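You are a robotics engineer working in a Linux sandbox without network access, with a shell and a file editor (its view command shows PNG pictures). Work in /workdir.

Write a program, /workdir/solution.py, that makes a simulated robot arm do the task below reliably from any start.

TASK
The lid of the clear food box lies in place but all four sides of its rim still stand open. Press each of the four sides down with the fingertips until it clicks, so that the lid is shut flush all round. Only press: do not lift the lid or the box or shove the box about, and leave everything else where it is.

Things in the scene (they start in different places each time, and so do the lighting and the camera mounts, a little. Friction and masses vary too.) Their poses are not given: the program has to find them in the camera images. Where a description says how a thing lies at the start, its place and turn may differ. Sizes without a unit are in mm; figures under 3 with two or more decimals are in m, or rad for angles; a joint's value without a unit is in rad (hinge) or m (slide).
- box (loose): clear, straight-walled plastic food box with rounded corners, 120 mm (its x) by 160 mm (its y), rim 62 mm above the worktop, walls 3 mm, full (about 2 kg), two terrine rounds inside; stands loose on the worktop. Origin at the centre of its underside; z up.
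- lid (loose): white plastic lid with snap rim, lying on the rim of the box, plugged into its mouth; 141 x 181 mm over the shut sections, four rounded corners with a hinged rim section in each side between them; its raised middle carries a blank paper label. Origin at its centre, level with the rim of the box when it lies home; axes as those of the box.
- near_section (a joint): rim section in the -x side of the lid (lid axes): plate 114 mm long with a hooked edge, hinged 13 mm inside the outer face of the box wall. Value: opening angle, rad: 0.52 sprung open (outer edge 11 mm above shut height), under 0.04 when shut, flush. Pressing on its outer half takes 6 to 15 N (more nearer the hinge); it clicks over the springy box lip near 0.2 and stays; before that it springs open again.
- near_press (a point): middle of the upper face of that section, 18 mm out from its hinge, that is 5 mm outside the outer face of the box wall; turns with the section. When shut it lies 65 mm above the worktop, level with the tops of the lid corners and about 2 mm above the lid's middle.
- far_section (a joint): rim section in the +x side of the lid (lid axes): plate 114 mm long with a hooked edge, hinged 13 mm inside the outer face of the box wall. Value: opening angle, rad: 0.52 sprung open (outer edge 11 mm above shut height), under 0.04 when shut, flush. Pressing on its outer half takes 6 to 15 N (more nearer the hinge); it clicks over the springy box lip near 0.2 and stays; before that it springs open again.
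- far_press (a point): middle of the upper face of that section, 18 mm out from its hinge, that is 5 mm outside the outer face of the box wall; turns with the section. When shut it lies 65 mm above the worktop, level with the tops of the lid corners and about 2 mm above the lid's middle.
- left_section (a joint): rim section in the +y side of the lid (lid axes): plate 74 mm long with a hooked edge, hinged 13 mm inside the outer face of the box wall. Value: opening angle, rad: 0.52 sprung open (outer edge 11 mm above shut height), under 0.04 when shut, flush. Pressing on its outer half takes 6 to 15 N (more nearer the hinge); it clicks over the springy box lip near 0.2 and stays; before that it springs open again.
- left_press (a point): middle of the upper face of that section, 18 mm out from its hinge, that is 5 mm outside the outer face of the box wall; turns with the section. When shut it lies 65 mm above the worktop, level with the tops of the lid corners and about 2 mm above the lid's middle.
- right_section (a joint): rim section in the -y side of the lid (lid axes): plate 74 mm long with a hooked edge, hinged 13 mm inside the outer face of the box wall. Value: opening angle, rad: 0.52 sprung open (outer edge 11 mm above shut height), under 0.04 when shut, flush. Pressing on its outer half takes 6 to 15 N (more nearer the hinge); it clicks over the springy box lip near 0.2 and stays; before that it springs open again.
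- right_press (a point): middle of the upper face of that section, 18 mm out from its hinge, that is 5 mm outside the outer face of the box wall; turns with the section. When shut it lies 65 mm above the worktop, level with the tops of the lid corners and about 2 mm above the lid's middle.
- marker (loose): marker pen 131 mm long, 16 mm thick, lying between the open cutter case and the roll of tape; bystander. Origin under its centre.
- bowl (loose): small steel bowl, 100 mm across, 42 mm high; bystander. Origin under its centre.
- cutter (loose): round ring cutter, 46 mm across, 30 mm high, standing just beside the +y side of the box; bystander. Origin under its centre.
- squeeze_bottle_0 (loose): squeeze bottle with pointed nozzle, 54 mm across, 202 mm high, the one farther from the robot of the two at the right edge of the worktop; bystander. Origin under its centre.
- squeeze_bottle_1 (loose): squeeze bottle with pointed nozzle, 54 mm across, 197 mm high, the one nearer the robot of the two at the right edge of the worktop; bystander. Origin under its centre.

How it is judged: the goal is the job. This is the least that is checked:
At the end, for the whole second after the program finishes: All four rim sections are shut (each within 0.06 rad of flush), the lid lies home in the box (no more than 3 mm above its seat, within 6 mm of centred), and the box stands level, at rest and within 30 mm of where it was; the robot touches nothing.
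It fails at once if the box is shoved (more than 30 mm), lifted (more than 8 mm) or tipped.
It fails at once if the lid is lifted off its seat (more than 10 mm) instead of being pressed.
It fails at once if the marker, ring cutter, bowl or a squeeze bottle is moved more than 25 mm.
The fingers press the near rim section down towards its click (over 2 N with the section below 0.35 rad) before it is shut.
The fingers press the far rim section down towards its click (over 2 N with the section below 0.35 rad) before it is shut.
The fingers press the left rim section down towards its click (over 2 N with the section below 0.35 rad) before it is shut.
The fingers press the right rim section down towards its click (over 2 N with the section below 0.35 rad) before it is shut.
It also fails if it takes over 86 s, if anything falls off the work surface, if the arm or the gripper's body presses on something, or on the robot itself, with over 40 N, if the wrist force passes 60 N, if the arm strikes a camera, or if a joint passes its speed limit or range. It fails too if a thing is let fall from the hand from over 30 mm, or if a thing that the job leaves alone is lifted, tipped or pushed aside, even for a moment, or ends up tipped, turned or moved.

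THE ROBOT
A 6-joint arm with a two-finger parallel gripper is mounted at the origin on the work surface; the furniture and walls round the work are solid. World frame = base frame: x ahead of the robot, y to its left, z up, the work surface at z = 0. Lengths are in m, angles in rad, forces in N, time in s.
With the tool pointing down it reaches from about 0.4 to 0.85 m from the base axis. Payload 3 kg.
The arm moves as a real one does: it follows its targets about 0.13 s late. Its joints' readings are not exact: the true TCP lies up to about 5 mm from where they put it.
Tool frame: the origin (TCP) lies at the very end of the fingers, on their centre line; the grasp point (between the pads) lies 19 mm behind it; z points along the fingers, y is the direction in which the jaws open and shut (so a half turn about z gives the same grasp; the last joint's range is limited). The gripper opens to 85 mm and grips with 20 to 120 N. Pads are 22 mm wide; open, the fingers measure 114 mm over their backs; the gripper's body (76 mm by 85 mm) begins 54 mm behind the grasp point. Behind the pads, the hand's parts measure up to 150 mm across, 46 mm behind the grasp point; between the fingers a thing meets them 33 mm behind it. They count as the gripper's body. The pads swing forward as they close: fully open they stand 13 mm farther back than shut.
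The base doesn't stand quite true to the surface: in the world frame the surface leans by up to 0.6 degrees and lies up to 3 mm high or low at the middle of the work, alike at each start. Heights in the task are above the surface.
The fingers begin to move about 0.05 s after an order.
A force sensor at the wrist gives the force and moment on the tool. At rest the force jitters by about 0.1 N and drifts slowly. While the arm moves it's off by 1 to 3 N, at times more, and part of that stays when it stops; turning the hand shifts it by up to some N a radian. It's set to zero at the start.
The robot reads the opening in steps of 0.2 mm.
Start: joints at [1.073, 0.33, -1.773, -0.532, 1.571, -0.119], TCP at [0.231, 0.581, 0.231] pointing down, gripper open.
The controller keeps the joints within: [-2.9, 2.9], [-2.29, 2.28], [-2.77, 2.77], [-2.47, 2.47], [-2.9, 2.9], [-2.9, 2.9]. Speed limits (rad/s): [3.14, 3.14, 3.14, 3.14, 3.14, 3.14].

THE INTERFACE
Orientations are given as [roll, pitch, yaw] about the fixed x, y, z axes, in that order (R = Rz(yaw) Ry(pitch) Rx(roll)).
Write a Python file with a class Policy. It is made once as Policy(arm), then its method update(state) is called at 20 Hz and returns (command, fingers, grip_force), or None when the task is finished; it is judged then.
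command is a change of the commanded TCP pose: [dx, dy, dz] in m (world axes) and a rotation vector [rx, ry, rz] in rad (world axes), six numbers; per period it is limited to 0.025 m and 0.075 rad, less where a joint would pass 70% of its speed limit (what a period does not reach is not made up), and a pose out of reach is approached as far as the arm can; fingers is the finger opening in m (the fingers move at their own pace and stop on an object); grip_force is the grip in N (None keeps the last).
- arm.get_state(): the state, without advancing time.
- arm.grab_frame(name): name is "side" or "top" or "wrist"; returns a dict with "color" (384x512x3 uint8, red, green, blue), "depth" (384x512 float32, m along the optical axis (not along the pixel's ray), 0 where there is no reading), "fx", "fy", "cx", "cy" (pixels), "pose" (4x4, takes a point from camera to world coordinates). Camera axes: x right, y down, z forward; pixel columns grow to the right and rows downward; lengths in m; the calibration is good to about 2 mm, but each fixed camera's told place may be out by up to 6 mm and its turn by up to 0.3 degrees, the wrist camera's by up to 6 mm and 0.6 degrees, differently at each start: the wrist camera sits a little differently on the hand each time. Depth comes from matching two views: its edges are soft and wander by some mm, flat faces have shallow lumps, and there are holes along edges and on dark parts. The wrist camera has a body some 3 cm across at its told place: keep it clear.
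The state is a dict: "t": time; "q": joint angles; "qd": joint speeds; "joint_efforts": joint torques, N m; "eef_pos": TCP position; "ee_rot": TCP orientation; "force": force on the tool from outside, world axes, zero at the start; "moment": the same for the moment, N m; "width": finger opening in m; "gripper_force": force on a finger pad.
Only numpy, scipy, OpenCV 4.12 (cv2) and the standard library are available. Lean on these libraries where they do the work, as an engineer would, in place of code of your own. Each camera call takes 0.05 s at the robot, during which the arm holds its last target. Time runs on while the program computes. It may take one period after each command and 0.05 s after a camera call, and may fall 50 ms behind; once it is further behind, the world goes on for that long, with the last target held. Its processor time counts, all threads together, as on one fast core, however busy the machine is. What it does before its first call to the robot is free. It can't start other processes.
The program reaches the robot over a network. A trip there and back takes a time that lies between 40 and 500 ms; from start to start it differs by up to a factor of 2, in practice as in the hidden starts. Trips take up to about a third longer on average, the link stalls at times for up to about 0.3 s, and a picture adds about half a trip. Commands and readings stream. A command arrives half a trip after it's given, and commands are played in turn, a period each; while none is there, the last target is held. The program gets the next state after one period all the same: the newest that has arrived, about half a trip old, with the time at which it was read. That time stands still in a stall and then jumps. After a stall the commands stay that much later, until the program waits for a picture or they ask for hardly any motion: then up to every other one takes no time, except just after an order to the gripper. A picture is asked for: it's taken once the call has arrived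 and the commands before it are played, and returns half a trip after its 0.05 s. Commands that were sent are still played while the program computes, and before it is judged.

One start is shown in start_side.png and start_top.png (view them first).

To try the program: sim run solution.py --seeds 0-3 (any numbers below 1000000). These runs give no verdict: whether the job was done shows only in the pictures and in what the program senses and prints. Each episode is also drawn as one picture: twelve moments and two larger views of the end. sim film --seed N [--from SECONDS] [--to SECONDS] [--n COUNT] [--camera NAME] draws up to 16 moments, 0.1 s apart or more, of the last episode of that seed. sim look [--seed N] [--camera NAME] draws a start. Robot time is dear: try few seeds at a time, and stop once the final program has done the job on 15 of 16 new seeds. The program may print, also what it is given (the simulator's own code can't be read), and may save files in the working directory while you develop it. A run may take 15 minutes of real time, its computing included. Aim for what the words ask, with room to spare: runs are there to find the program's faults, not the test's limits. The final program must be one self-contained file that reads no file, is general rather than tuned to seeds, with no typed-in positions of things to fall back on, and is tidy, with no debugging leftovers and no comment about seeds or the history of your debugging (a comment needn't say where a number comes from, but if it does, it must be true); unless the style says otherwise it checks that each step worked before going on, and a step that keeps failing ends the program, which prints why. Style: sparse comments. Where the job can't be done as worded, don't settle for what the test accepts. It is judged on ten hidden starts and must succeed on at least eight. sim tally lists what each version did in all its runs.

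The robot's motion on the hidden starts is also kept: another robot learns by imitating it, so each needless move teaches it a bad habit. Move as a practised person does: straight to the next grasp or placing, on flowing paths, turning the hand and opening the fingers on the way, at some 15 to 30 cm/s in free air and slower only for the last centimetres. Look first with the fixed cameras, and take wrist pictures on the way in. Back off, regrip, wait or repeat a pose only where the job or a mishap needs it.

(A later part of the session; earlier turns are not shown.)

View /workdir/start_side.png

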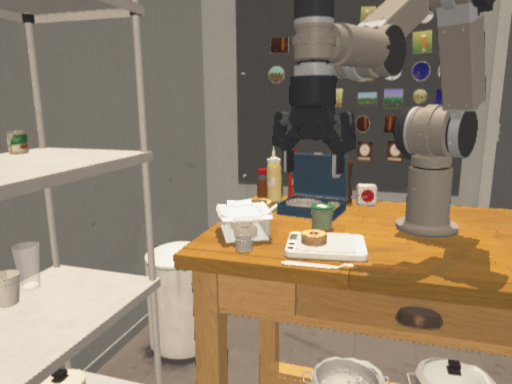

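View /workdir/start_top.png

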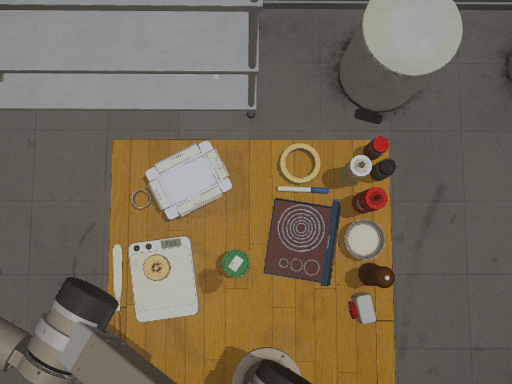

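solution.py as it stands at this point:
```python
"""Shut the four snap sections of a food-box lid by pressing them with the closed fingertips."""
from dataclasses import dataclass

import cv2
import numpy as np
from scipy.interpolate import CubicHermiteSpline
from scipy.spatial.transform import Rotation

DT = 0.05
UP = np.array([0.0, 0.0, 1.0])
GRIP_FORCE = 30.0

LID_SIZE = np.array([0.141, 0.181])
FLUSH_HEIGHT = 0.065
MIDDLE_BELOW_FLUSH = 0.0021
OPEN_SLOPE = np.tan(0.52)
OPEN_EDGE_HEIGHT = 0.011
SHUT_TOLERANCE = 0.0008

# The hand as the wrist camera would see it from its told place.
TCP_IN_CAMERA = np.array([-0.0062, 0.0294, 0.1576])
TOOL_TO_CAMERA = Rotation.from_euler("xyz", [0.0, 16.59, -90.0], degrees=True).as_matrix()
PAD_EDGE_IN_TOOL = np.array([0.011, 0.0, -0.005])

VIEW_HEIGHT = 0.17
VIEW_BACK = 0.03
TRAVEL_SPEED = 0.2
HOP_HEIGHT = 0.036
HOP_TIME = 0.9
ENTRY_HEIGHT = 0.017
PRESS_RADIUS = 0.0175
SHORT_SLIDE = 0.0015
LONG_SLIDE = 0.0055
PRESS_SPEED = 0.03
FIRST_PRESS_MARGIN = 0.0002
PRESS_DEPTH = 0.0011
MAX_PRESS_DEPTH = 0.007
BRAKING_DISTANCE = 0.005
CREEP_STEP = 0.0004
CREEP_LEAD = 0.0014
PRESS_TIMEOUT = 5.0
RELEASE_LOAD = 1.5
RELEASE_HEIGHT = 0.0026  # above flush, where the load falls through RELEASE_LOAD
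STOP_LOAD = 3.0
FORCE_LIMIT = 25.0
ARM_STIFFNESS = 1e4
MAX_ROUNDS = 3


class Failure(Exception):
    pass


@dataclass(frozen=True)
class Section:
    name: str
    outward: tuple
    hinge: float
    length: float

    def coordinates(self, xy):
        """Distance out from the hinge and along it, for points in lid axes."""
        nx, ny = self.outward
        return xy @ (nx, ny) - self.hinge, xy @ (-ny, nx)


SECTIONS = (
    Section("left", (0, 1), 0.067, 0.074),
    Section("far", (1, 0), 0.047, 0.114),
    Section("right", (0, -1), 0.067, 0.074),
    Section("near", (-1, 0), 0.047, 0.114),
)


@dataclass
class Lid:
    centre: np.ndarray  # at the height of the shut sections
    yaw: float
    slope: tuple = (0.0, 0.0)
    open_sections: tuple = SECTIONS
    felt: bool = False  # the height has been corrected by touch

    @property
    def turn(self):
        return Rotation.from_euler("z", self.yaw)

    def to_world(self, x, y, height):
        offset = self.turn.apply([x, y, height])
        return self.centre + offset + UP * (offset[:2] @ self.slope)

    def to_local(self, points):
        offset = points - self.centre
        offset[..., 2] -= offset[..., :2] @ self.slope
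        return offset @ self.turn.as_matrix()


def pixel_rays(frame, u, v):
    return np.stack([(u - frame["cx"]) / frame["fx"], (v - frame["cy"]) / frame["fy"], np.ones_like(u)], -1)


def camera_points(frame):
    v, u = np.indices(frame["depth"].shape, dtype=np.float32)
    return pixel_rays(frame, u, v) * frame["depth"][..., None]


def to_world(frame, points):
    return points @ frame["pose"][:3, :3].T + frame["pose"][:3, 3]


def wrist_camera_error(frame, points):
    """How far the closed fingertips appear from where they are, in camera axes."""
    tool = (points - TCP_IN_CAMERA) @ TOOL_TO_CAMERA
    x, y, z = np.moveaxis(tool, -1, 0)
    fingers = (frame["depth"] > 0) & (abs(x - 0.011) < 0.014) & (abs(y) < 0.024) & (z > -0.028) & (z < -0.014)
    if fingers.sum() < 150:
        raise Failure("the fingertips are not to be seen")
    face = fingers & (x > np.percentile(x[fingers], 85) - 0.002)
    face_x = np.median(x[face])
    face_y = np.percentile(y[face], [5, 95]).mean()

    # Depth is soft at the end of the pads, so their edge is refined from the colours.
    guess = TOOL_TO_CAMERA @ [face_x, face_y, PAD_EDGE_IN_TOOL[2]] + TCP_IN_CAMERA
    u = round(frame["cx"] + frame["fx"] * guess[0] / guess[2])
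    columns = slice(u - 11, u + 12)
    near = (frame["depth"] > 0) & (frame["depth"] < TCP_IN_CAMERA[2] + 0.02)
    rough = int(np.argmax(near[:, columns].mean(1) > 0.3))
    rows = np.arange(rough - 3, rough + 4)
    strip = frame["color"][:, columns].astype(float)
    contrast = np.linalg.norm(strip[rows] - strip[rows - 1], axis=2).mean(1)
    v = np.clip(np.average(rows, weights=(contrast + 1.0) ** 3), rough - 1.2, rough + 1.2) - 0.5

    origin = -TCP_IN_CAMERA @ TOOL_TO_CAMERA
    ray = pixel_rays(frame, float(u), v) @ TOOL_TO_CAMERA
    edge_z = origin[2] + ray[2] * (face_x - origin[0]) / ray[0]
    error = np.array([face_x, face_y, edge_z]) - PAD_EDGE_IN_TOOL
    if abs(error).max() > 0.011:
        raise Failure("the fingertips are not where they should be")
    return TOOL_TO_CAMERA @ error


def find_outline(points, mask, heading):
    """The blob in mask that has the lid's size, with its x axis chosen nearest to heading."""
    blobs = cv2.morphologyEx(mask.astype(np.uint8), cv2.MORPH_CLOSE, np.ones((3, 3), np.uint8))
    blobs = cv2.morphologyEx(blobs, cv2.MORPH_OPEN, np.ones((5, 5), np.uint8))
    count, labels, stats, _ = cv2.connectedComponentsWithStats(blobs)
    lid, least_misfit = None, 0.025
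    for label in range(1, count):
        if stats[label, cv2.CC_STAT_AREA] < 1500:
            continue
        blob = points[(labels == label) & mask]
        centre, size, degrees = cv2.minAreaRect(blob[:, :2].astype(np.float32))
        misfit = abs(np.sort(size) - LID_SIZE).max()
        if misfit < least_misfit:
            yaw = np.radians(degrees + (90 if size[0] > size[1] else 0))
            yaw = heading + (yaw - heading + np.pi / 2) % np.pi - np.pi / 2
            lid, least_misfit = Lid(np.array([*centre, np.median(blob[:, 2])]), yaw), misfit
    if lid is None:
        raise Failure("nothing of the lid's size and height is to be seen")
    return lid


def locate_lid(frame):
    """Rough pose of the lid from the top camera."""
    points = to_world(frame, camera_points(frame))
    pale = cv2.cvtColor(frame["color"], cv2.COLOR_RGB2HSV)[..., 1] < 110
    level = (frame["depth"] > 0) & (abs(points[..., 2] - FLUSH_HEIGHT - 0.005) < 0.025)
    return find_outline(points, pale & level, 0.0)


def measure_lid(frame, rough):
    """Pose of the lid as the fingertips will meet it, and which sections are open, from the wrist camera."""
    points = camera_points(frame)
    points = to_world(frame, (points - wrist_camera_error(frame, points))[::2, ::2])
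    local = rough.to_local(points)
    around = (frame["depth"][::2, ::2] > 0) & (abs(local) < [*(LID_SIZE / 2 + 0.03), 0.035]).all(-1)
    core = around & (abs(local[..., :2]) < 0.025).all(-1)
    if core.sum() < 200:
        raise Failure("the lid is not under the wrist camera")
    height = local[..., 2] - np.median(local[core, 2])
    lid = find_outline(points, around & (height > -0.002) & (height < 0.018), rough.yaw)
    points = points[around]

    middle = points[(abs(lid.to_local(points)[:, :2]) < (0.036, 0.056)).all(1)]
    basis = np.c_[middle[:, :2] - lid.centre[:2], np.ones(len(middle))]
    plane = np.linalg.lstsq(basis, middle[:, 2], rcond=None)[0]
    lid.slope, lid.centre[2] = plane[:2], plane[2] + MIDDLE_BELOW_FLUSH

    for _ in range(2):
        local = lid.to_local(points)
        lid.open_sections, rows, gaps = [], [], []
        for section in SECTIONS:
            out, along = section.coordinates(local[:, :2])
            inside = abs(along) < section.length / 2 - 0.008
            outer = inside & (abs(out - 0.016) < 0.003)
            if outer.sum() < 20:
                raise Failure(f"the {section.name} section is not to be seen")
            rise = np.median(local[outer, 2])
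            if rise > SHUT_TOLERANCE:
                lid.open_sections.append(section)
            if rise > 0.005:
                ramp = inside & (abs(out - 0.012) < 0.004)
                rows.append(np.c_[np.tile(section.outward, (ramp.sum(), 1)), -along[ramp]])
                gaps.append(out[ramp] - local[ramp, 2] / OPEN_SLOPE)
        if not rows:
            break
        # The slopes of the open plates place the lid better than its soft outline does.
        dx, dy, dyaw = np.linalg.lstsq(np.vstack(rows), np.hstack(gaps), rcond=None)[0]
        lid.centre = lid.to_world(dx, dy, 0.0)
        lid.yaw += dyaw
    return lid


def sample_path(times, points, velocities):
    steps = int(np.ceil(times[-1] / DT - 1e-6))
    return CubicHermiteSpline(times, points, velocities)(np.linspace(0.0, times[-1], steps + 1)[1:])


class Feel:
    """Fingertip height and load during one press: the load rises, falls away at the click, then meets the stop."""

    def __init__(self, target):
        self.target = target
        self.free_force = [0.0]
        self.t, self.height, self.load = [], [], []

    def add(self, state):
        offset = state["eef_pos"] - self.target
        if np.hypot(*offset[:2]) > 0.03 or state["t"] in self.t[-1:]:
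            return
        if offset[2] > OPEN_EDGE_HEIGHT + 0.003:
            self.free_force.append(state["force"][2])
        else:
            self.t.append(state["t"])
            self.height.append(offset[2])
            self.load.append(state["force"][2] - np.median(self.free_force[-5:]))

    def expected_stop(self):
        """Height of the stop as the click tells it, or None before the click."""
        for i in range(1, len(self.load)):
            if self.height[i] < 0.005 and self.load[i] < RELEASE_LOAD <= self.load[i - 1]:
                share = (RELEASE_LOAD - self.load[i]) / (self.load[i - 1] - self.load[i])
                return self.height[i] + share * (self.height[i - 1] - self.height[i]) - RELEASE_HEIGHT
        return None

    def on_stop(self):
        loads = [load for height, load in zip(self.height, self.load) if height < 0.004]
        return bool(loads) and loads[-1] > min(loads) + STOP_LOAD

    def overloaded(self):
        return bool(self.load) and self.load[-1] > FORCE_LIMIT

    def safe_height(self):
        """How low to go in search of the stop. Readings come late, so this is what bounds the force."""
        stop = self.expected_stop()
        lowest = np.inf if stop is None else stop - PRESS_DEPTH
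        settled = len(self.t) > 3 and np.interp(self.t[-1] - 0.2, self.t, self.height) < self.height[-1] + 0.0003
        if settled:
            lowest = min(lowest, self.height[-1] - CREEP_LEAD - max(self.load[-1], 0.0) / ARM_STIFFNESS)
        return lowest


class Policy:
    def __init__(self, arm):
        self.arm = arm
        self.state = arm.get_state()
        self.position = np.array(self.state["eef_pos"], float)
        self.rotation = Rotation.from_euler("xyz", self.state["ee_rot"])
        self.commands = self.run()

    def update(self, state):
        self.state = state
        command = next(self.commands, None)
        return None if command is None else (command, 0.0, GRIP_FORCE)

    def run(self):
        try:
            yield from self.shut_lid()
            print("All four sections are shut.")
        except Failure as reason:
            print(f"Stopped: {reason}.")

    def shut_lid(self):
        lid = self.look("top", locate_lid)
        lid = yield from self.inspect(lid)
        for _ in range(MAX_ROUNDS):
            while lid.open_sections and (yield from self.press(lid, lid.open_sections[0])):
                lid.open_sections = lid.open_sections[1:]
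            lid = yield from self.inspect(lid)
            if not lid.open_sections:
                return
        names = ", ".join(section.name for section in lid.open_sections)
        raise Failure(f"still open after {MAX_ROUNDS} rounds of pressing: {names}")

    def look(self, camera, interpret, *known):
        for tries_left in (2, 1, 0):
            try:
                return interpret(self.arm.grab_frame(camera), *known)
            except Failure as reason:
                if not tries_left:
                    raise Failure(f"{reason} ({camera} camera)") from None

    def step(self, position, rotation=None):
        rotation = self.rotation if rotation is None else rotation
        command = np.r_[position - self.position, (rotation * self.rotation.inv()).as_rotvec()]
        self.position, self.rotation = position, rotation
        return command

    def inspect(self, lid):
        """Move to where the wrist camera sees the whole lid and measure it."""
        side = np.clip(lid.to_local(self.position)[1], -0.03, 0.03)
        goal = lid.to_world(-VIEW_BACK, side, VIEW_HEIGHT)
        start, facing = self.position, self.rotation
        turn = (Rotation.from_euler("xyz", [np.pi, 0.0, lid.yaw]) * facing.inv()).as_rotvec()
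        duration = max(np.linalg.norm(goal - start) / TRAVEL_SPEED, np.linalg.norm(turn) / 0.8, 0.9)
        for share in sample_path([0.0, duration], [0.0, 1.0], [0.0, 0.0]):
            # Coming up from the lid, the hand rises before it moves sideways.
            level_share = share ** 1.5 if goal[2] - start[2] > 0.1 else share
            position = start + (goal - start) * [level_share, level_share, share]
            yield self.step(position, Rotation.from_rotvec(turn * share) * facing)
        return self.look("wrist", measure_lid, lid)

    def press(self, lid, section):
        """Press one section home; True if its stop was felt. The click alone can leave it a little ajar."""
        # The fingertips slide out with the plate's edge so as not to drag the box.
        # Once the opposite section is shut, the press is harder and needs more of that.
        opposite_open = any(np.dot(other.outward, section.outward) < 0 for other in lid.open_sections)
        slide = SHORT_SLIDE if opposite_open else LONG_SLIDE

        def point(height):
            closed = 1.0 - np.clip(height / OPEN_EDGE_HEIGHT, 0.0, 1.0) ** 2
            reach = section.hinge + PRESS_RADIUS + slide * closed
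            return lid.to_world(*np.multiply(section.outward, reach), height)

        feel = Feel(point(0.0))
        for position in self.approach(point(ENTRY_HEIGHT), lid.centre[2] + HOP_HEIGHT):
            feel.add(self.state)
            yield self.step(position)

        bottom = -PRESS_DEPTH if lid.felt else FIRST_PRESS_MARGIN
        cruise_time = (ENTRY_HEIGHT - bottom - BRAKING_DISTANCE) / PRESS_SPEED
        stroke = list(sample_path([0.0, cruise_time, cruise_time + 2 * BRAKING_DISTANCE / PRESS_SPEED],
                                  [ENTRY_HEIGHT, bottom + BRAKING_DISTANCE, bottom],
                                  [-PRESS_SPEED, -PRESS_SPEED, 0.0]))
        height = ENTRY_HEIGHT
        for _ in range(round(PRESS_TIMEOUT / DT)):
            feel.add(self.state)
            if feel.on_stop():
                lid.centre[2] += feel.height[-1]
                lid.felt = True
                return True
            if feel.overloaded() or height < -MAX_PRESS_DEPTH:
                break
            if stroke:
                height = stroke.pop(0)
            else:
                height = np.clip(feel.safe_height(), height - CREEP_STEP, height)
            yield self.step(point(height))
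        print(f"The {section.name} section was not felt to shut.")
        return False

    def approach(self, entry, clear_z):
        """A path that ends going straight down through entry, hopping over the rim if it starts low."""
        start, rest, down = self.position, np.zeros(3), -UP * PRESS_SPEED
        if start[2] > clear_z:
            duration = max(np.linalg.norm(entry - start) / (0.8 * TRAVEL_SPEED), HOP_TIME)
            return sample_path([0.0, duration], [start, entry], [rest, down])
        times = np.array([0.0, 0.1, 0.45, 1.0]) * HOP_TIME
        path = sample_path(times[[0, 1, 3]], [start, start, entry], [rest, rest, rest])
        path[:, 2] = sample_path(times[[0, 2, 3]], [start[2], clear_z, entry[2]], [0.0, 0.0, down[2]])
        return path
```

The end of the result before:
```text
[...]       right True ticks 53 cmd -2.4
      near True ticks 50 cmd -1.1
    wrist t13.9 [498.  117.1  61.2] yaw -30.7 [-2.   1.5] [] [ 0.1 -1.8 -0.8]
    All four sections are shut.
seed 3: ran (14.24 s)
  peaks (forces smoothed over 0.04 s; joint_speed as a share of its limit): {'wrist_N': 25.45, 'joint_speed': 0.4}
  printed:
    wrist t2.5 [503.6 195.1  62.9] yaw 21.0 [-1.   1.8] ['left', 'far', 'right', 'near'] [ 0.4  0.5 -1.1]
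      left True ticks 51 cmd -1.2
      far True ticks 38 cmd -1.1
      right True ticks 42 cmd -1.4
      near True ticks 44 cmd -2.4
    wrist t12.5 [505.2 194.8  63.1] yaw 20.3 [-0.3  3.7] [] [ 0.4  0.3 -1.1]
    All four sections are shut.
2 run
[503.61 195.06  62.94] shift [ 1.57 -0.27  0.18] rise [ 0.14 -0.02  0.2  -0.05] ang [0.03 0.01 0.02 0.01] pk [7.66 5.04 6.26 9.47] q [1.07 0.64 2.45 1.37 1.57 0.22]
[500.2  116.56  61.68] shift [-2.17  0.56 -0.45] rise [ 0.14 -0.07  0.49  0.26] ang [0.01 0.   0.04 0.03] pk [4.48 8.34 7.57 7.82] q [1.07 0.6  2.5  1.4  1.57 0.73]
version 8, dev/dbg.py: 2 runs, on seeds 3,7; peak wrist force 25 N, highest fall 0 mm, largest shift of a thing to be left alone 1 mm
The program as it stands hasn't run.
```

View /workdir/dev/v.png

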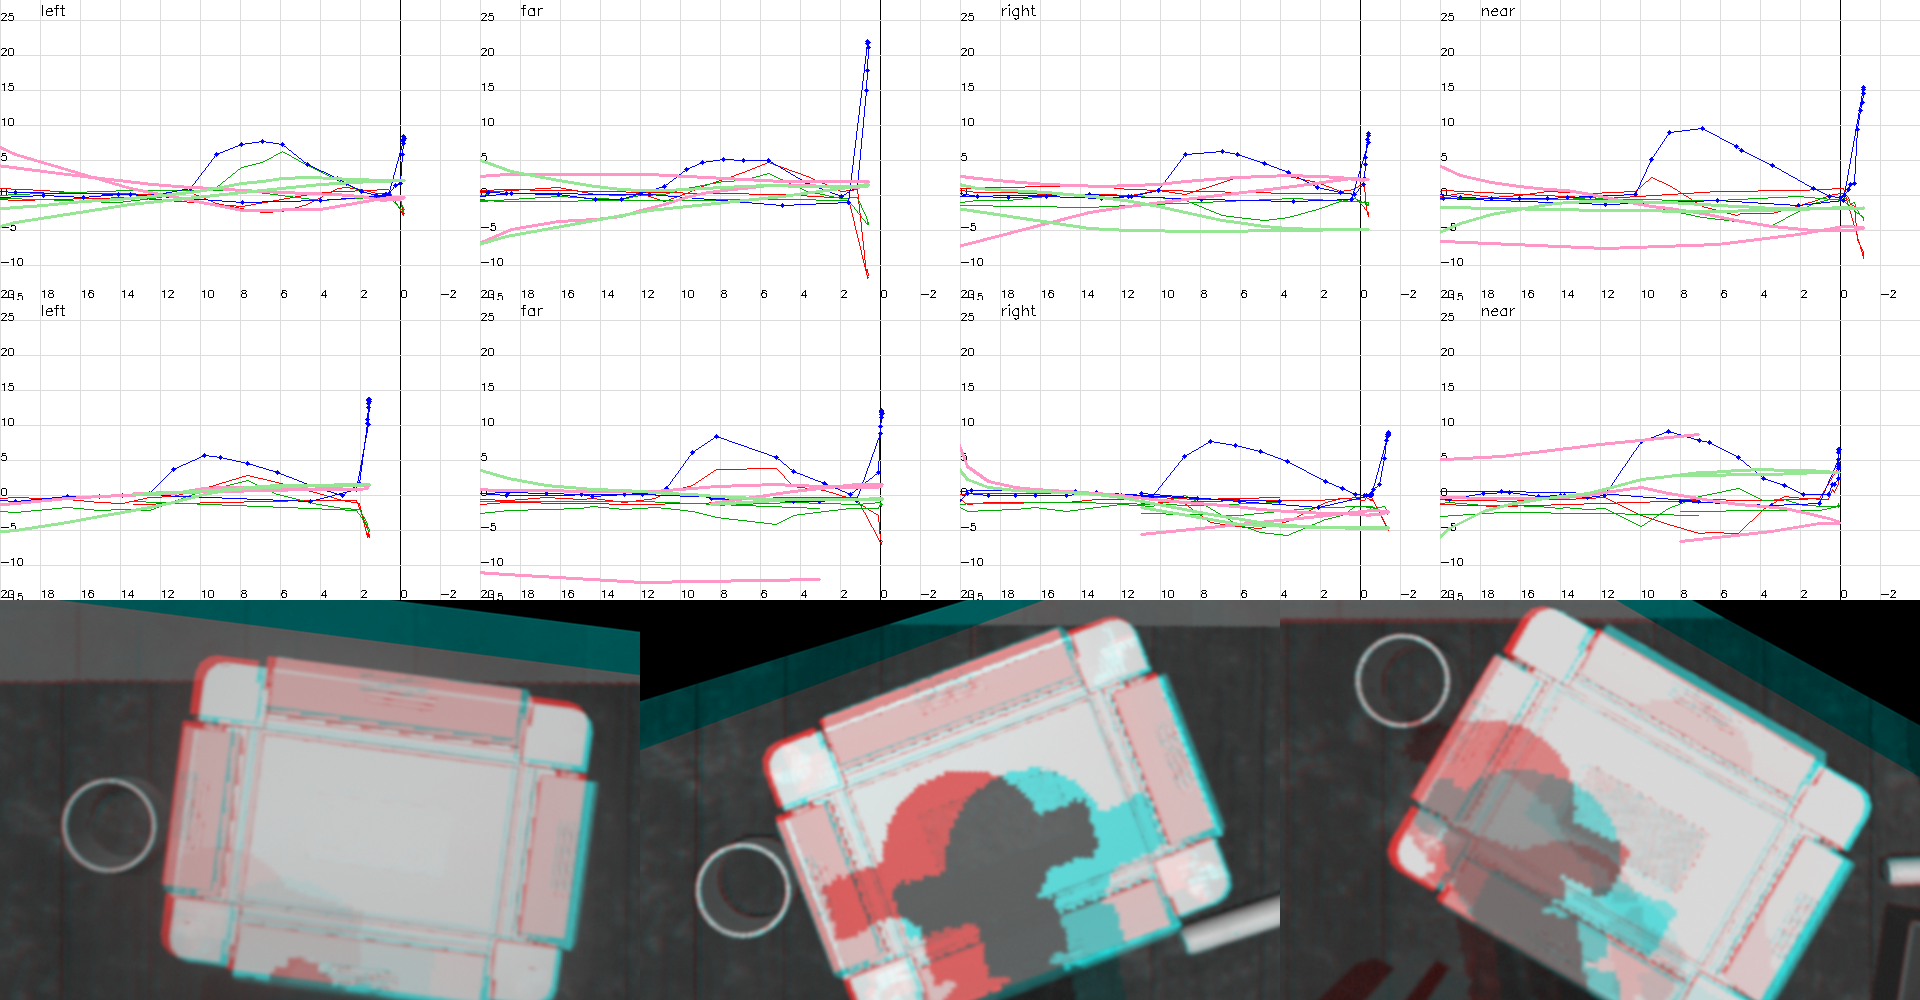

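```bash
cd /workdir; python3 - <<'E'
s=open('solution.py').read()
s=s.replace('''        return bool(loads) and loads[-1] > min(loads) + STOP_LOAD
''','''        if not loads:
            return False
        # A stall of the link can hide the dip; a firm load this low is the stop all the same.
        return loads[-1] > min(loads) + STOP_LOAD or (self.height[-1] < 0.002 and loads[-1] > FIRM_LOAD)
''').replace('FORCE_LIMIT =','FIRM_LOAD = 8.0\nFORCE_LIMIT =')
s=s.replace("    felt: bool","    worst_rise: float = OPEN_EDGE_HEIGHT\n    felt: bool")
s=s.replace("        lid.open_sections, rows, gaps = [], [], []","        rises, rows, gaps = [], [], []")
s=s.replace('''            rise = np.median(local[outer, 2])
            if rise > SHUT_TOLERANCE:
                lid.open_sections.append(section)
            if rise > 0.005:''','''            rises.append(np.median(local[outer, 2]))
            if rises[-1] > 0.005:''')
s=s.replace('''        lid.yaw += dyaw
''','''        lid.yaw += dyaw
    lid.open_sections = tuple(section for section, rise in zip(SECTIONS, rises) if rise > SHUT_TOLERANCE)
    lid.worst_rise = max(rises)
''')
s=s.replace('''            yield from self.shut_lid()
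            print("All four sections are shut.")''','''            lid = yield from self.shut_lid()
            print(f"All four sections are shut, the highest {lid.worst_rise * 1000:.1f} mm above flush.")''')
s=s.replace('''            if not lid.open_sections:
                return
''','''            if not lid.open_sections:
                return lid
            print("Still open:", ", ".join(section.name for section in lid.open_sections))
''').replace('''        names = ", ".join(section.name for section in lid.open_sections)
        raise Failure(f"still open after {MAX_ROUNDS} rounds of pressing: {names}")''','''        raise Failure(f"the lid is not shut after {MAX_ROUNDS} rounds of pressing")''')
open('solution.py','w').write(s)
E
cat > dev/marg.py <<'E'
import sys; sys.path.insert(0,'.')
import solution as S,pickle,glob,numpy as np,cv2
o=cv2.minAreaRect;seen=set()
def spy(p):
    r=o(p);out.append(np.round((np.sort(r[1])-S.LID_SIZE)*1e3).astype(int).tolist());return r
cv2.minAreaRect=spy
for p in sorted(glob.glob('dev/r_*')):
    F=pickle.load(open(p,'rb'))['frames'];out=[];l=S.locate_lid(F[0][1]);k=tuple(l.centre.round(3))
    if k in seen: continue
    seen.add(k);f=F[0][1];P=l.to_local(S.to_world(f,S.camera_points(f)));m=(abs(P)<[.06,.08,.02]).all(-1)
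    sat=np.percentile(cv2.cvtColor(f['color'],cv2.COLOR_RGB2HSV)[...,1][m],99);zz=np.percentile(P[m][:,2]+l.centre[2],[1,99])*1e3
    t=list(out);out=[];S.measure_lid(F[-1][1],S.measure_lid(F[1][1],l));print(t,out,sat,zz.round())
E
python3 dev/marg.py
cat solution.py dev/wrap.py > dev/dbg2.py; cat >> dev/dbg2.py <<'E'
_Q=Policy
class Policy(_Q):
    skipped=False
    def press(s,lid,sec):
        if sec.name=='far' and not s.skipped:
            s.skipped=True; return True
        if sec.name=='near' and not hasattr(s,'missed'):
            s.missed=1; lid.centre=lid.to_world(-.03,0,0)
        return (yield from super().press(lid,sec))
E
sim run dev/dbg2.py --seeds 11
```

```text
[[5, 6]] [[6, 6], [-1, 0]] 22.0 [51. 72.]
[[5, 10]] [[6, 5], [-1, -1]] 30.0 [60. 81.]
[[2, 10]] [[4, 5], [-3, -2]] 27.0 [57. 77.]
[[5, 6]] [[5, 6], [-1, -2]] 15.0 [47. 69.]
[[-1, 5]] [[4, 6], [-2, -1]] 10.0 [50. 73.]
[[8, 2]] [[6, 8], [-1, 1]] 10.0 [56. 79.]
[[4, 6]] [[6, 7], [1, 0]] 18.0 [46. 65.]
[[2, 4]] [[4, 5], [-1, -2]] 41.0 [48. 68.]
[[3, 7]] [[4, 5], [-2, -1]] 26.0 [59. 81.]
[[5, 8]] [[4, 6], [-3, -2]] 39.0 [53. 72.]
seed 11: ran (24.37 s)
  peaks (forces smoothed over 0.04 s; joint_speed as a share of its limit): {'wrist_N': 17.44, 'joint_speed': 0.45}
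  printed:
    top t0.0 [474.8 129.8  62.1] yaw -35.1 [0. 0.] ['left', 'far', 'right', 'near'] 
    wrist t2.7 [474.4 129.7  63.4] yaw -35.7 [-1.5 -5.2] ['left', 'far', 'right', 'near'] [-4.6  1.6  3.2]
      left True ticks 58 cmd -1.4
      right True ticks 54 cmd -3.0
    The near section was not felt to shut.
      near False ticks 118 cmd -6.3
    wrist t15.7 [474.4 127.8  62.6] yaw -36.5 [-2.4 -5.9] ['far', 'near'] [-4.5  1.7  2.9]
    Still open: far, near
      far True ticks 58 cmd -1.0
      near True ticks 45 cmd -1.9
    wrist t22.4 [473.2 129.4  62.6] yaw -36.3 [-2.5 -4.7] [] [-4.4  1.9  2.8]
    All four sections are shut, the highest 0.4 mm above flush.
seed 11 drawn, picture: /workdir/pics/film_25_11.png
1 run
```

```bash
cd /workdir; sed -i 's/abs(points\[..., 2\] - FLUSH_HEIGHT - 0.005) < 0.025/abs(points[..., 2] - FLUSH_HEIGHT - 0.003) < 0.027/' solution.py; python3 dev/marg.py | cut -d']' -f1 | paste -s; cat solution.py
```

```text
[[6, 6	[[6, 11	[[3, 10	[[7, 6	[[0, 6	[[8, 5	[[5, 6	[[7, 4	[[6, 7	[[6, 9	[[6, 9
"""Shut the four snap sections of a food-box lid by pressing them with the closed fingertips."""
from dataclasses import dataclass

import cv2
import numpy as np
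from scipy.interpolate import CubicHermiteSpline
from scipy.spatial.transform import Rotation

DT = 0.05
UP = np.array([0.0, 0.0, 1.0])
GRIP_FORCE = 30.0

LID_SIZE = np.array([0.141, 0.181])
FLUSH_HEIGHT = 0.065
MIDDLE_BELOW_FLUSH = 0.0021
OPEN_SLOPE = np.tan(0.52)
OPEN_EDGE_HEIGHT = 0.011
SHUT_TOLERANCE = 0.0008

# The hand as the wrist camera would see it from its told place.
TCP_IN_CAMERA = np.array([-0.0062, 0.0294, 0.1576])
TOOL_TO_CAMERA = Rotation.from_euler("xyz", [0.0, 16.59, -90.0], degrees=True).as_matrix()
PAD_EDGE_IN_TOOL = np.array([0.011, 0.0, -0.005])

VIEW_HEIGHT = 0.17
VIEW_BACK = 0.03
TRAVEL_SPEED = 0.2
HOP_HEIGHT = 0.036
HOP_TIME = 0.9
ENTRY_HEIGHT = 0.017
PRESS_RADIUS = 0.0175
SHORT_SLIDE = 0.0015
LONG_SLIDE = 0.0055
PRESS_SPEED = 0.03
FIRST_PRESS_MARGIN = 0.0002
PRESS_DEPTH = 0.0011
MAX_PRESS_DEPTH = 0.007
BRAKING_DISTANCE = 0.005
CREEP_STEP = 0.0004
CREEP_LEAD = 0.0014
PRESS_TIMEOUT = 5.0
RELEASE_LOAD = 1.5
RELEASE_HEIGHT = 0.0026  # above flush, where the load falls through RELEASE_LOAD
STOP_LOAD = 3.0
FIRM_LOAD = 8.0
FORCE_LIMIT = 25.0
ARM_STIFFNESS = 1e4
MAX_ROUNDS = 3


class Failure(Exception):
    pass


@dataclass(frozen=True)
class Section:
    name: str
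    outward: tuple
    hinge: float
    length: float

    def coordinates(self, xy):
        """Distance out from the hinge and along it, for points in lid axes."""
        nx, ny = self.outward
        return xy @ (nx, ny) - self.hinge, xy @ (-ny, nx)


SECTIONS = (
    Section("left", (0, 1), 0.067, 0.074),
    Section("far", (1, 0), 0.047, 0.114),
    Section("right", (0, -1), 0.067, 0.074),
    Section("near", (-1, 0), 0.047, 0.114),
)


@dataclass
class Lid:
    centre: np.ndarray  # at the height of the shut sections
    yaw: float
    slope: tuple = (0.0, 0.0)
    open_sections: tuple = SECTIONS
    worst_rise: float = OPEN_EDGE_HEIGHT
    felt: bool = False  # the height has been corrected by touch

    @property
    def turn(self):
        return Rotation.from_euler("z", self.yaw)

    def to_world(self, x, y, height):
        offset = self.turn.apply([x, y, height])
        return self.centre + offset + UP * (offset[:2] @ self.slope)

    def to_local(self, points):
        offset = points - self.centre
        offset[..., 2] -= offset[..., :2] @ self.slope
        return offset @ self.turn.as_matrix()


def pixel_rays(frame, u, v):
    return np.stack([(u - frame["cx"]) / frame["fx"], (v - frame["cy"]) / frame["fy"], np.ones_like(u)], -1)


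def camera_points(frame):
    v, u = np.indices(frame["depth"].shape, dtype=np.float32)
    return pixel_rays(frame, u, v) * frame["depth"][..., None]


def to_world(frame, points):
    return points @ frame["pose"][:3, :3].T + frame["pose"][:3, 3]


def wrist_camera_error(frame, points):
    """How far the closed fingertips appear from where they are, in camera axes."""
    tool = (points - TCP_IN_CAMERA) @ TOOL_TO_CAMERA
    x, y, z = np.moveaxis(tool, -1, 0)
    fingers = (frame["depth"] > 0) & (abs(x - 0.011) < 0.014) & (abs(y) < 0.024) & (z > -0.028) & (z < -0.014)
    if fingers.sum() < 150:
        raise Failure("the fingertips are not to be seen")
    face = fingers & (x > np.percentile(x[fingers], 85) - 0.002)
    face_x = np.median(x[face])
    face_y = np.percentile(y[face], [5, 95]).mean()

    # Depth is soft at the end of the pads, so their edge is refined from the colours.
    guess = TOOL_TO_CAMERA @ [face_x, face_y, PAD_EDGE_IN_TOOL[2]] + TCP_IN_CAMERA
    u = round(frame["cx"] + frame["fx"] * guess[0] / guess[2])
    columns = slice(u - 11, u + 12)
    near = (frame["depth"] > 0) & (frame["depth"] < TCP_IN_CAMERA[2] + 0.02)
    rough = int(np.argmax(near[:, columns].mean(1) > 0.3))
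    rows = np.arange(rough - 3, rough + 4)
    strip = frame["color"][:, columns].astype(float)
    contrast = np.linalg.norm(strip[rows] - strip[rows - 1], axis=2).mean(1)
    v = np.clip(np.average(rows, weights=(contrast + 1.0) ** 3), rough - 1.2, rough + 1.2) - 0.5

    origin = -TCP_IN_CAMERA @ TOOL_TO_CAMERA
    ray = pixel_rays(frame, float(u), v) @ TOOL_TO_CAMERA
    edge_z = origin[2] + ray[2] * (face_x - origin[0]) / ray[0]
    error = np.array([face_x, face_y, edge_z]) - PAD_EDGE_IN_TOOL
    if abs(error).max() > 0.011:
        raise Failure("the fingertips are not where they should be")
    return TOOL_TO_CAMERA @ error


def find_outline(points, mask, heading):
    """The blob in mask that has the lid's size, with its x axis chosen nearest to heading."""
    blobs = cv2.morphologyEx(mask.astype(np.uint8), cv2.MORPH_CLOSE, np.ones((3, 3), np.uint8))
    blobs = cv2.morphologyEx(blobs, cv2.MORPH_OPEN, np.ones((5, 5), np.uint8))
    count, labels, stats, _ = cv2.connectedComponentsWithStats(blobs)
    lid, least_misfit = None, 0.025
    for label in range(1, count):
        if stats[label, cv2.CC_STAT_AREA] < 1500:
            continue
        blob = points[(labels == label) & mask]
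        centre, size, degrees = cv2.minAreaRect(blob[:, :2].astype(np.float32))
        misfit = abs(np.sort(size) - LID_SIZE).max()
        if misfit < least_misfit:
            yaw = np.radians(degrees + (90 if size[0] > size[1] else 0))
            yaw = heading + (yaw - heading + np.pi / 2) % np.pi - np.pi / 2
            lid, least_misfit = Lid(np.array([*centre, np.median(blob[:, 2])]), yaw), misfit
    if lid is None:
        raise Failure("nothing of the lid's size and height is to be seen")
    return lid


def locate_lid(frame):
    """Rough pose of the lid from the top camera."""
    points = to_world(frame, camera_points(frame))
    pale = cv2.cvtColor(frame["color"], cv2.COLOR_RGB2HSV)[..., 1] < 110
    level = (frame["depth"] > 0) & (abs(points[..., 2] - FLUSH_HEIGHT - 0.003) < 0.027)
    return find_outline(points, pale & level, 0.0)


def measure_lid(frame, rough):
    """Pose of the lid as the fingertips will meet it, and which sections are open, from the wrist camera."""
    points = camera_points(frame)
    points = to_world(frame, (points - wrist_camera_error(frame, points))[::2, ::2])
    local = rough.to_local(points)
    around = (frame["depth"][::2, ::2] > 0) & (abs(local) < [*(LID_SIZE / 2 + 0.03), 0.035]).all(-1)
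    core = around & (abs(local[..., :2]) < 0.025).all(-1)
    if core.sum() < 200:
        raise Failure("the lid is not under the wrist camera")
    height = local[..., 2] - np.median(local[core, 2])
    lid = find_outline(points, around & (height > -0.002) & (height < 0.018), rough.yaw)
    points = points[around]

    middle = points[(abs(lid.to_local(points)[:, :2]) < (0.036, 0.056)).all(1)]
    basis = np.c_[middle[:, :2] - lid.centre[:2], np.ones(len(middle))]
    plane = np.linalg.lstsq(basis, middle[:, 2], rcond=None)[0]
    lid.slope, lid.centre[2] = plane[:2], plane[2] + MIDDLE_BELOW_FLUSH

    for _ in range(2):
        local = lid.to_local(points)
        rises, rows, gaps = [], [], []
        for section in SECTIONS:
            out, along = section.coordinates(local[:, :2])
            inside = abs(along) < section.length / 2 - 0.008
            outer = inside & (abs(out - 0.016) < 0.003)
            if outer.sum() < 20:
                raise Failure(f"the {section.name} section is not to be seen")
            rises.append(np.median(local[outer, 2]))
            if rises[-1] > 0.005:
                ramp = inside & (abs(out - 0.012) < 0.004)
                rows.append(np.c_[np.tile(section.outward, (ramp.sum(), 1)), -along[ramp]])
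                gaps.append(out[ramp] - local[ramp, 2] / OPEN_SLOPE)
        if not rows:
            break
        # The slopes of the open plates place the lid better than its soft outline does.
        dx, dy, dyaw = np.linalg.lstsq(np.vstack(rows), np.hstack(gaps), rcond=None)[0]
        lid.centre = lid.to_world(dx, dy, 0.0)
        lid.yaw += dyaw
    lid.open_sections = tuple(section for section, rise in zip(SECTIONS, rises) if rise > SHUT_TOLERANCE)
    lid.worst_rise = max(rises)
    return lid


def sample_path(times, points, velocities):
    steps = int(np.ceil(times[-1] / DT - 1e-6))
    return CubicHermiteSpline(times, points, velocities)(np.linspace(0.0, times[-1], steps + 1)[1:])


class Feel:
    """Fingertip height and load during one press: the load rises, falls away at the click, then meets the stop."""

    def __init__(self, target):
        self.target = target
        self.free_force = [0.0]
        self.t, self.height, self.load = [], [], []

    def add(self, state):
        offset = state["eef_pos"] - self.target
        if np.hypot(*offset[:2]) > 0.03 or state["t"] in self.t[-1:]:
            return
        if offset[2] > OPEN_EDGE_HEIGHT + 0.003:
            self.free_force.append(state["force"][2])
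        else:
            self.t.append(state["t"])
            self.height.append(offset[2])
            self.load.append(state["force"][2] - np.median(self.free_force[-5:]))

    def expected_stop(self):
        """Height of the stop as the click tells it, or None before the click."""
        for i in range(1, len(self.load)):
            if self.height[i] < 0.005 and self.load[i] < RELEASE_LOAD <= self.load[i - 1]:
                share = (RELEASE_LOAD - self.load[i]) / (self.load[i - 1] - self.load[i])
                return self.height[i] + share * (self.height[i - 1] - self.height[i]) - RELEASE_HEIGHT
        return None

    def on_stop(self):
        loads = [load for height, load in zip(self.height, self.load) if height < 0.004]
        if not loads:
            return False
        # A stall of the link can hide the dip; a firm load this low is the stop all the same.
        return loads[-1] > min(loads) + STOP_LOAD or (self.height[-1] < 0.002 and loads[-1] > FIRM_LOAD)

    def overloaded(self):
        return bool(self.load) and self.load[-1] > FORCE_LIMIT

    def safe_height(self):
        """How low to go in search of the stop. Readings come late, so this is what bounds the force."""
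        stop = self.expected_stop()
        lowest = np.inf if stop is None else stop - PRESS_DEPTH
        settled = len(self.t) > 3 and np.interp(self.t[-1] - 0.2, self.t, self.height) < self.height[-1] + 0.0003
        if settled:
            lowest = min(lowest, self.height[-1] - CREEP_LEAD - max(self.load[-1], 0.0) / ARM_STIFFNESS)
        return lowest


class Policy:
    def __init__(self, arm):
        self.arm = arm
        self.state = arm.get_state()
        self.position = np.array(self.state["eef_pos"], float)
        self.rotation = Rotation.from_euler("xyz", self.state["ee_rot"])
        self.commands = self.run()

    def update(self, state):
        self.state = state
        command = next(self.commands, None)
        return None if command is None else (command, 0.0, GRIP_FORCE)

    def run(self):
        try:
            lid = yield from self.shut_lid()
            print(f"All four sections are shut, the highest {lid.worst_rise * 1000:.1f} mm above flush.")
        except Failure as reason:
            print(f"Stopped: {reason}.")

    def shut_lid(self):
        lid = self.look("top", locate_lid)
        lid = yield from self.inspect(lid)
        for _ in range(MAX_ROUNDS):
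            while lid.open_sections and (yield from self.press(lid, lid.open_sections[0])):
                lid.open_sections = lid.open_sections[1:]
            lid = yield from self.inspect(lid)
            if not lid.open_sections:
                return lid
            print("Still open:", ", ".join(section.name for section in lid.open_sections))
        raise Failure(f"the lid is not shut after {MAX_ROUNDS} rounds of pressing")

    def look(self, camera, interpret, *known):
        for tries_left in (2, 1, 0):
            try:
                return interpret(self.arm.grab_frame(camera), *known)
            except Failure as reason:
                if not tries_left:
                    raise Failure(f"{reason} ({camera} camera)") from None

    def step(self, position, rotation=None):
        rotation = self.rotation if rotation is None else rotation
        command = np.r_[position - self.position, (rotation * self.rotation.inv()).as_rotvec()]
        self.position, self.rotation = position, rotation
        return command

    def inspect(self, lid):
        """Move to where the wrist camera sees the whole lid and measure it."""
        side = np.clip(lid.to_local(self.position)[1], -0.03, 0.03)
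        goal = lid.to_world(-VIEW_BACK, side, VIEW_HEIGHT)
        start, facing = self.position, self.rotation
        turn = (Rotation.from_euler("xyz", [np.pi, 0.0, lid.yaw]) * facing.inv()).as_rotvec()
        duration = max(np.linalg.norm(goal - start) / TRAVEL_SPEED, np.linalg.norm(turn) / 0.8, 0.9)
        for share in sample_path([0.0, duration], [0.0, 1.0], [0.0, 0.0]):
            # Coming up from the lid, the hand rises before it moves sideways.
            level_share = share ** 1.5 if goal[2] - start[2] > 0.1 else share
            position = start + (goal - start) * [level_share, level_share, share]
            yield self.step(position, Rotation.from_rotvec(turn * share) * facing)
        return self.look("wrist", measure_lid, lid)

    def press(self, lid, section):
        """Press one section home; True if its stop was felt. The click alone can leave it a little ajar."""
        # The fingertips slide out with the plate's edge so as not to drag the box.
        # Once the opposite section is shut, the press is harder and needs more of that.
        opposite_open = any(np.dot(other.outward, section.outward) < 0 for other in lid.open_sections)
        slide = SHORT_SLIDE if opposite_open else LONG_SLIDE

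        def point(height):
            closed = 1.0 - np.clip(height / OPEN_EDGE_HEIGHT, 0.0, 1.0) ** 2
            reach = section.hinge + PRESS_RADIUS + slide * closed
            return lid.to_world(*np.multiply(section.outward, reach), height)

        feel = Feel(point(0.0))
        for position in self.approach(point(ENTRY_HEIGHT), lid.centre[2] + HOP_HEIGHT):
            feel.add(self.state)
            yield self.step(position)

        bottom = -PRESS_DEPTH if lid.felt else FIRST_PRESS_MARGIN
        cruise_time = (ENTRY_HEIGHT - bottom - BRAKING_DISTANCE) / PRESS_SPEED
        stroke = list(sample_path([0.0, cruise_time, cruise_time + 2 * BRAKING_DISTANCE / PRESS_SPEED],
                                  [ENTRY_HEIGHT, bottom + BRAKING_DISTANCE, bottom],
                                  [-PRESS_SPEED, -PRESS_SPEED, 0.0]))
        height = ENTRY_HEIGHT
        for _ in range(round(PRESS_TIMEOUT / DT)):
            feel.add(self.state)
            if feel.on_stop():
                lid.centre[2] += feel.height[-1]
                lid.felt = True
                return True
            if feel.overloaded() or height < -MAX_PRESS_DEPTH:
                break
            if stroke:
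                height = stroke.pop(0)
            else:
                height = np.clip(feel.safe_height(), height - CREEP_STEP, height)
            yield self.step(point(height))
        print(f"The {section.name} section was not felt to shut.")
        return False

    def approach(self, entry, clear_z):
        """A path that ends going straight down through entry, hopping over the rim if it starts low."""
        start, rest, down = self.position, np.zeros(3), -UP * PRESS_SPEED
        if start[2] > clear_z:
            duration = max(np.linalg.norm(entry - start) / (0.8 * TRAVEL_SPEED), HOP_TIME)
            return sample_path([0.0, duration], [start, entry], [rest, down])
        times = np.array([0.0, 0.1, 0.45, 1.0]) * HOP_TIME
        path = sample_path(times[[0, 1, 3]], [start, start, entry], [rest, rest, rest])
        path[:, 2] = sample_path(times[[0, 2, 3]], [start[2], clear_z, entry[2]], [0.0, 0.0, down[2]])
        return path
```

```bash
cd /workdir; sim run solution.py --seeds 100-107
```

```text
seed 100: ran (16.16 s)
  peaks (forces smoothed over 0.04 s; joint_speed as a share of its limit): {'wrist_N': 18.82, 'joint_speed': 0.42}
  printed:
    All four sections are shut, the highest 0.1 mm above flush.
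seed 101: ran (14.57 s)
  peaks (forces smoothed over 0.04 s; joint_speed as a share of its limit): {'wrist_N': 21.2, 'joint_speed': 0.39}
  printed:
    All four sections are shut, the highest 0.4 mm above flush.
seed 102: ran (15.18 s)
  peaks (forces smoothed over 0.04 s; joint_speed as a share of its limit): {'wrist_N': 16.55, 'joint_speed': 0.43}
  printed:
    All four sections are shut, the highest 0.3 mm above flush.
seed 103: ran (15.37 s)
  peaks (forces smoothed over 0.04 s; joint_speed as a share of its limit): {'wrist_N': 13.41, 'joint_speed': 0.39}
  printed:
    All four sections are shut, the highest 0.3 mm above flush.
seed 104: ran (15.37 s)
  peaks (forces smoothed over 0.04 s; joint_speed as a share of its limit): {'wrist_N': 18.07, 'joint_speed': 0.39}
  printed:
    All four sections are shut, the highest 0.1 mm above flush.
seed 105: ran (15.32 s)
  peaks (forces smoothed over 0.04 s; joint_speed as a share of its limit): {'wrist_N': 13.14, 'joint_speed': 0.36}
  printed:
    All four sections are shut, the highest 0.3 mm above flush.
seed 106: ran (16.11 s)
  peaks (forces smoothed over 0.04 s; joint_speed as a share of its limit): {'wrist_N': 17.95, 'joint_speed': 0.45}
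  printed:
    All four sections are shut, the highest 0.4 mm above flush.
seed 107: ran (16.49 s)
  peaks (forces smoothed over 0.04 s; joint_speed as a share of its limit): {'wrist_N': 15.0, 'joint_speed': 0.44}
  printed:
    All four sections are shut, the highest 0.3 mm above flush.
seed 100 drawn, picture: /workdir/pics/film_33_100.png
seed 101 drawn, picture: /workdir/pics/film_33_101.png
seed 102 drawn, picture: /workdir/pics/film_33_102.png
seed 103 drawn, picture: /workdir/pics/film_33_103.png
seed 104 drawn, picture: /workdir/pics/film_33_104.png
seed 105 drawn, picture: /workdir/pics/film_33_105.png
seed 106 drawn, picture: /workdir/pics/film_33_106.png
seed 107 drawn, picture: /workdir/pics/film_33_107.png
8 run
```

```bash
cd /workdir; sim run solution.py --seeds 108-115 | grep -v 'printed:'; sim tally
```

View /workdir/pics/film_33_101.png

```text
seed 108: ran (16.07 s)
  peaks (forces smoothed over 0.04 s; joint_speed as a share of its limit): {'wrist_N': 12.03, 'joint_speed': 0.39}
    All four sections are shut, the highest 0.4 mm above flush.
seed 109: ran (16.43 s)
  peaks (forces smoothed over 0.04 s; joint_speed as a share of its limit): {'wrist_N': 24.51, 'joint_speed': 0.4}
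    All four sections are shut, the highest 0.3 mm above flush.
seed 110: ran (15.93 s)
  peaks (forces smoothed over 0.04 s; joint_speed as a share of its limit): {'wrist_N': 16.05, 'joint_speed': 0.4}
    All four sections are shut, the highest 0.2 mm above flush.
seed 111: ran (14.43 s)
  peaks (forces smoothed over 0.04 s; joint_speed as a share of its limit): {'wrist_N': 17.53, 'joint_speed': 0.5}
    All four sections are shut, the highest 0.4 mm above flush.
seed 112: ran (15.16 s)
  peaks (forces smoothed over 0.04 s; joint_speed as a share of its limit): {'wrist_N': 21.0, 'joint_speed': 0.51}
    All four sections are shut, the highest 0.5 mm above flush.
seed 113: ran (14.88 s)
  peaks (forces smoothed over 0.04 s; joint_speed as a share of its limit): {'wrist_N': 18.29, 'joint_speed': 0.35}
    All four sections are shut, the highest 0.2 mm above flush.
seed 114: ran (15.39 s)
  peaks (forces smoothed over 0.04 s; joint_speed as a share of its limit): {'wrist_N': 16.63, 'joint_speed': 0.41}
    All four sections are shut, the highest 0.4 mm above flush.
seed 115: ran (15.42 s)
  peaks (forces smoothed over 0.04 s; joint_speed as a share of its limit): {'wrist_N': 20.22, 'joint_speed': 0.33}
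    All four sections are shut, the highest 0.3 mm above flush.
seed 108 drawn, picture: /workdir/pics/film_41_108.png
seed 109 drawn, picture: /workdir/pics/film_41_109.png
seed 110 drawn, picture: /workdir/pics/film_41_110.png
seed 111 drawn, picture: /workdir/pics/film_41_111.png
seed 112 drawn, picture: /workdir/pics/film_41_112.png
seed 113 drawn, picture: /workdir/pics/film_41_113.png
seed 114 drawn, picture: /workdir/pics/film_41_114.png
seed 115 drawn, picture: /workdir/pics/film_41_115.png
8 run
version 1, dev/probe.py: 4 runs, on seeds 0-3; peak wrist force 0 N, highest fall 0 mm, largest shift of a thing to be left alone 0 mm
version 2, dev/exp1.py: 1 runs, on seeds 1; peak wrist force 60 N, highest fall 0 mm, largest shift of a thing to be left alone 4 mm
version 3, dev/exp1.py: 1 runs, on seeds 1; peak wrist force 32 N, highest fall 0 mm, largest shift of a thing to be left alone 3 mm
version 4, dev/dbg.py: 3 runs, on seeds 0,2-3; peak wrist force 26 N, highest fall 0 mm, largest shift of a thing to be left alone 1 mm
version 5, dev/dbg.py: 5 runs, on seeds 4-8; peak wrist force 38 N, highest fall 0 mm, largest shift of a thing to be left alone 5 mm
version 6, dev/dbg.py: 5 runs, on seeds 5,7-10; peak wrist force 22 N, highest fall 0 mm, largest shift of a thing to be left alone 4 mm
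version 7, dev/dbg.py: 3 runs, on seeds 2,7,9; peak wrist force 23 N, highest fall 0 mm, largest shift of a thing to be left alone 5 mm
version 8, dev/dbg.py: 2 runs, on seeds 3,7; peak wrist force 25 N, highest fall 0 mm, largest shift of a thing to be left alone 1 mm
version 9, dev/dbg2.py: 1 runs, on seeds 11; peak wrist force 17 N, highest fall 0 mm, largest shift of a thing to be left alone 0 mm
version 10, solution.py as it stands: 16 runs, on seeds 100-115; peak wrist force 24 N, highest fall 0 mm, largest shift of a thing to be left alone 2 mm
```

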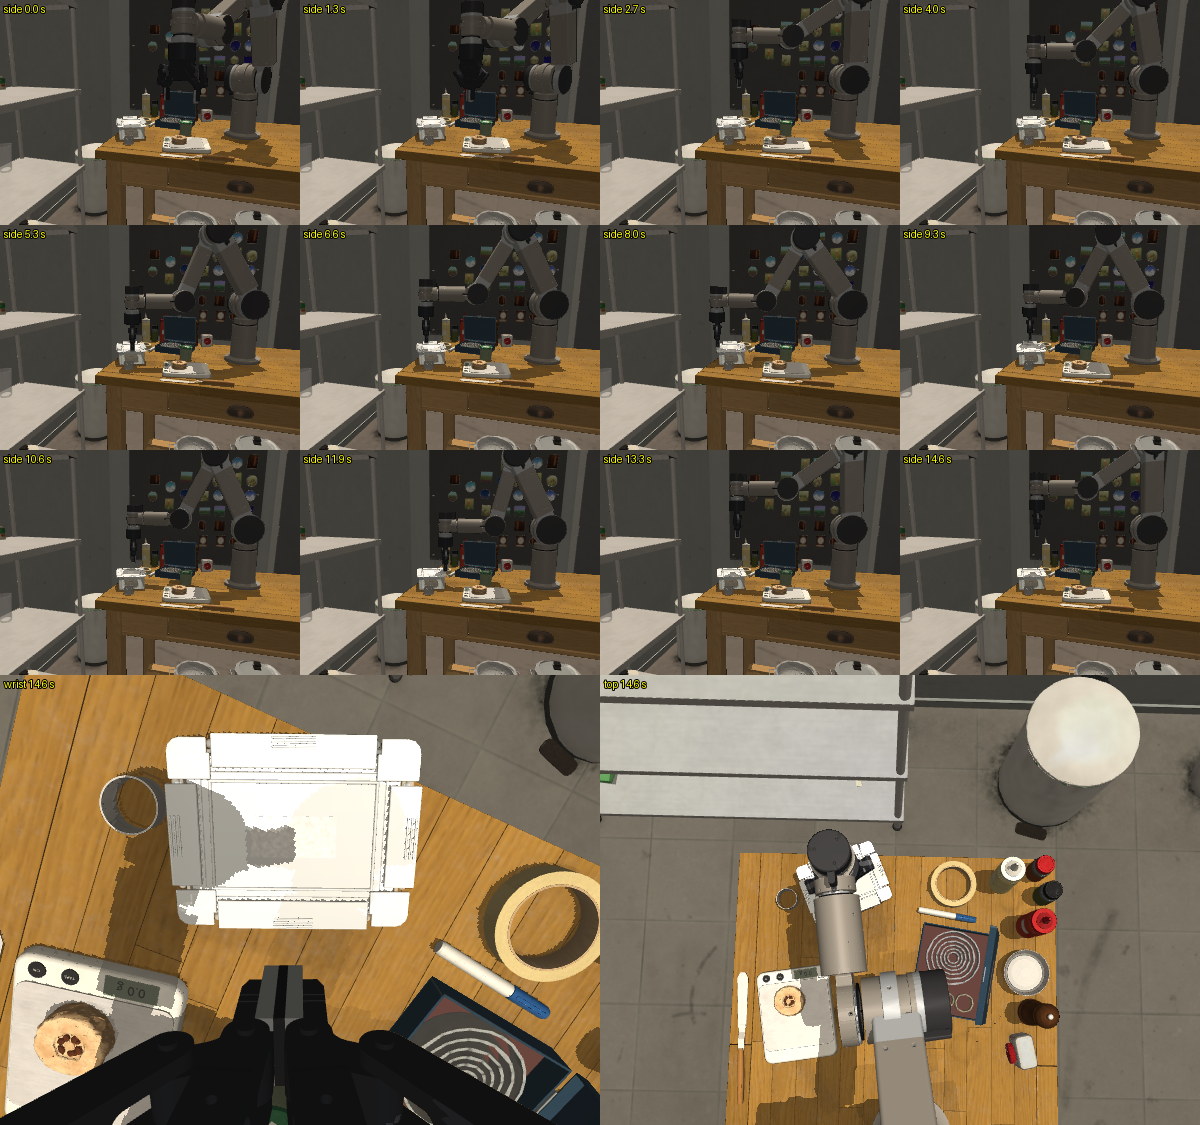

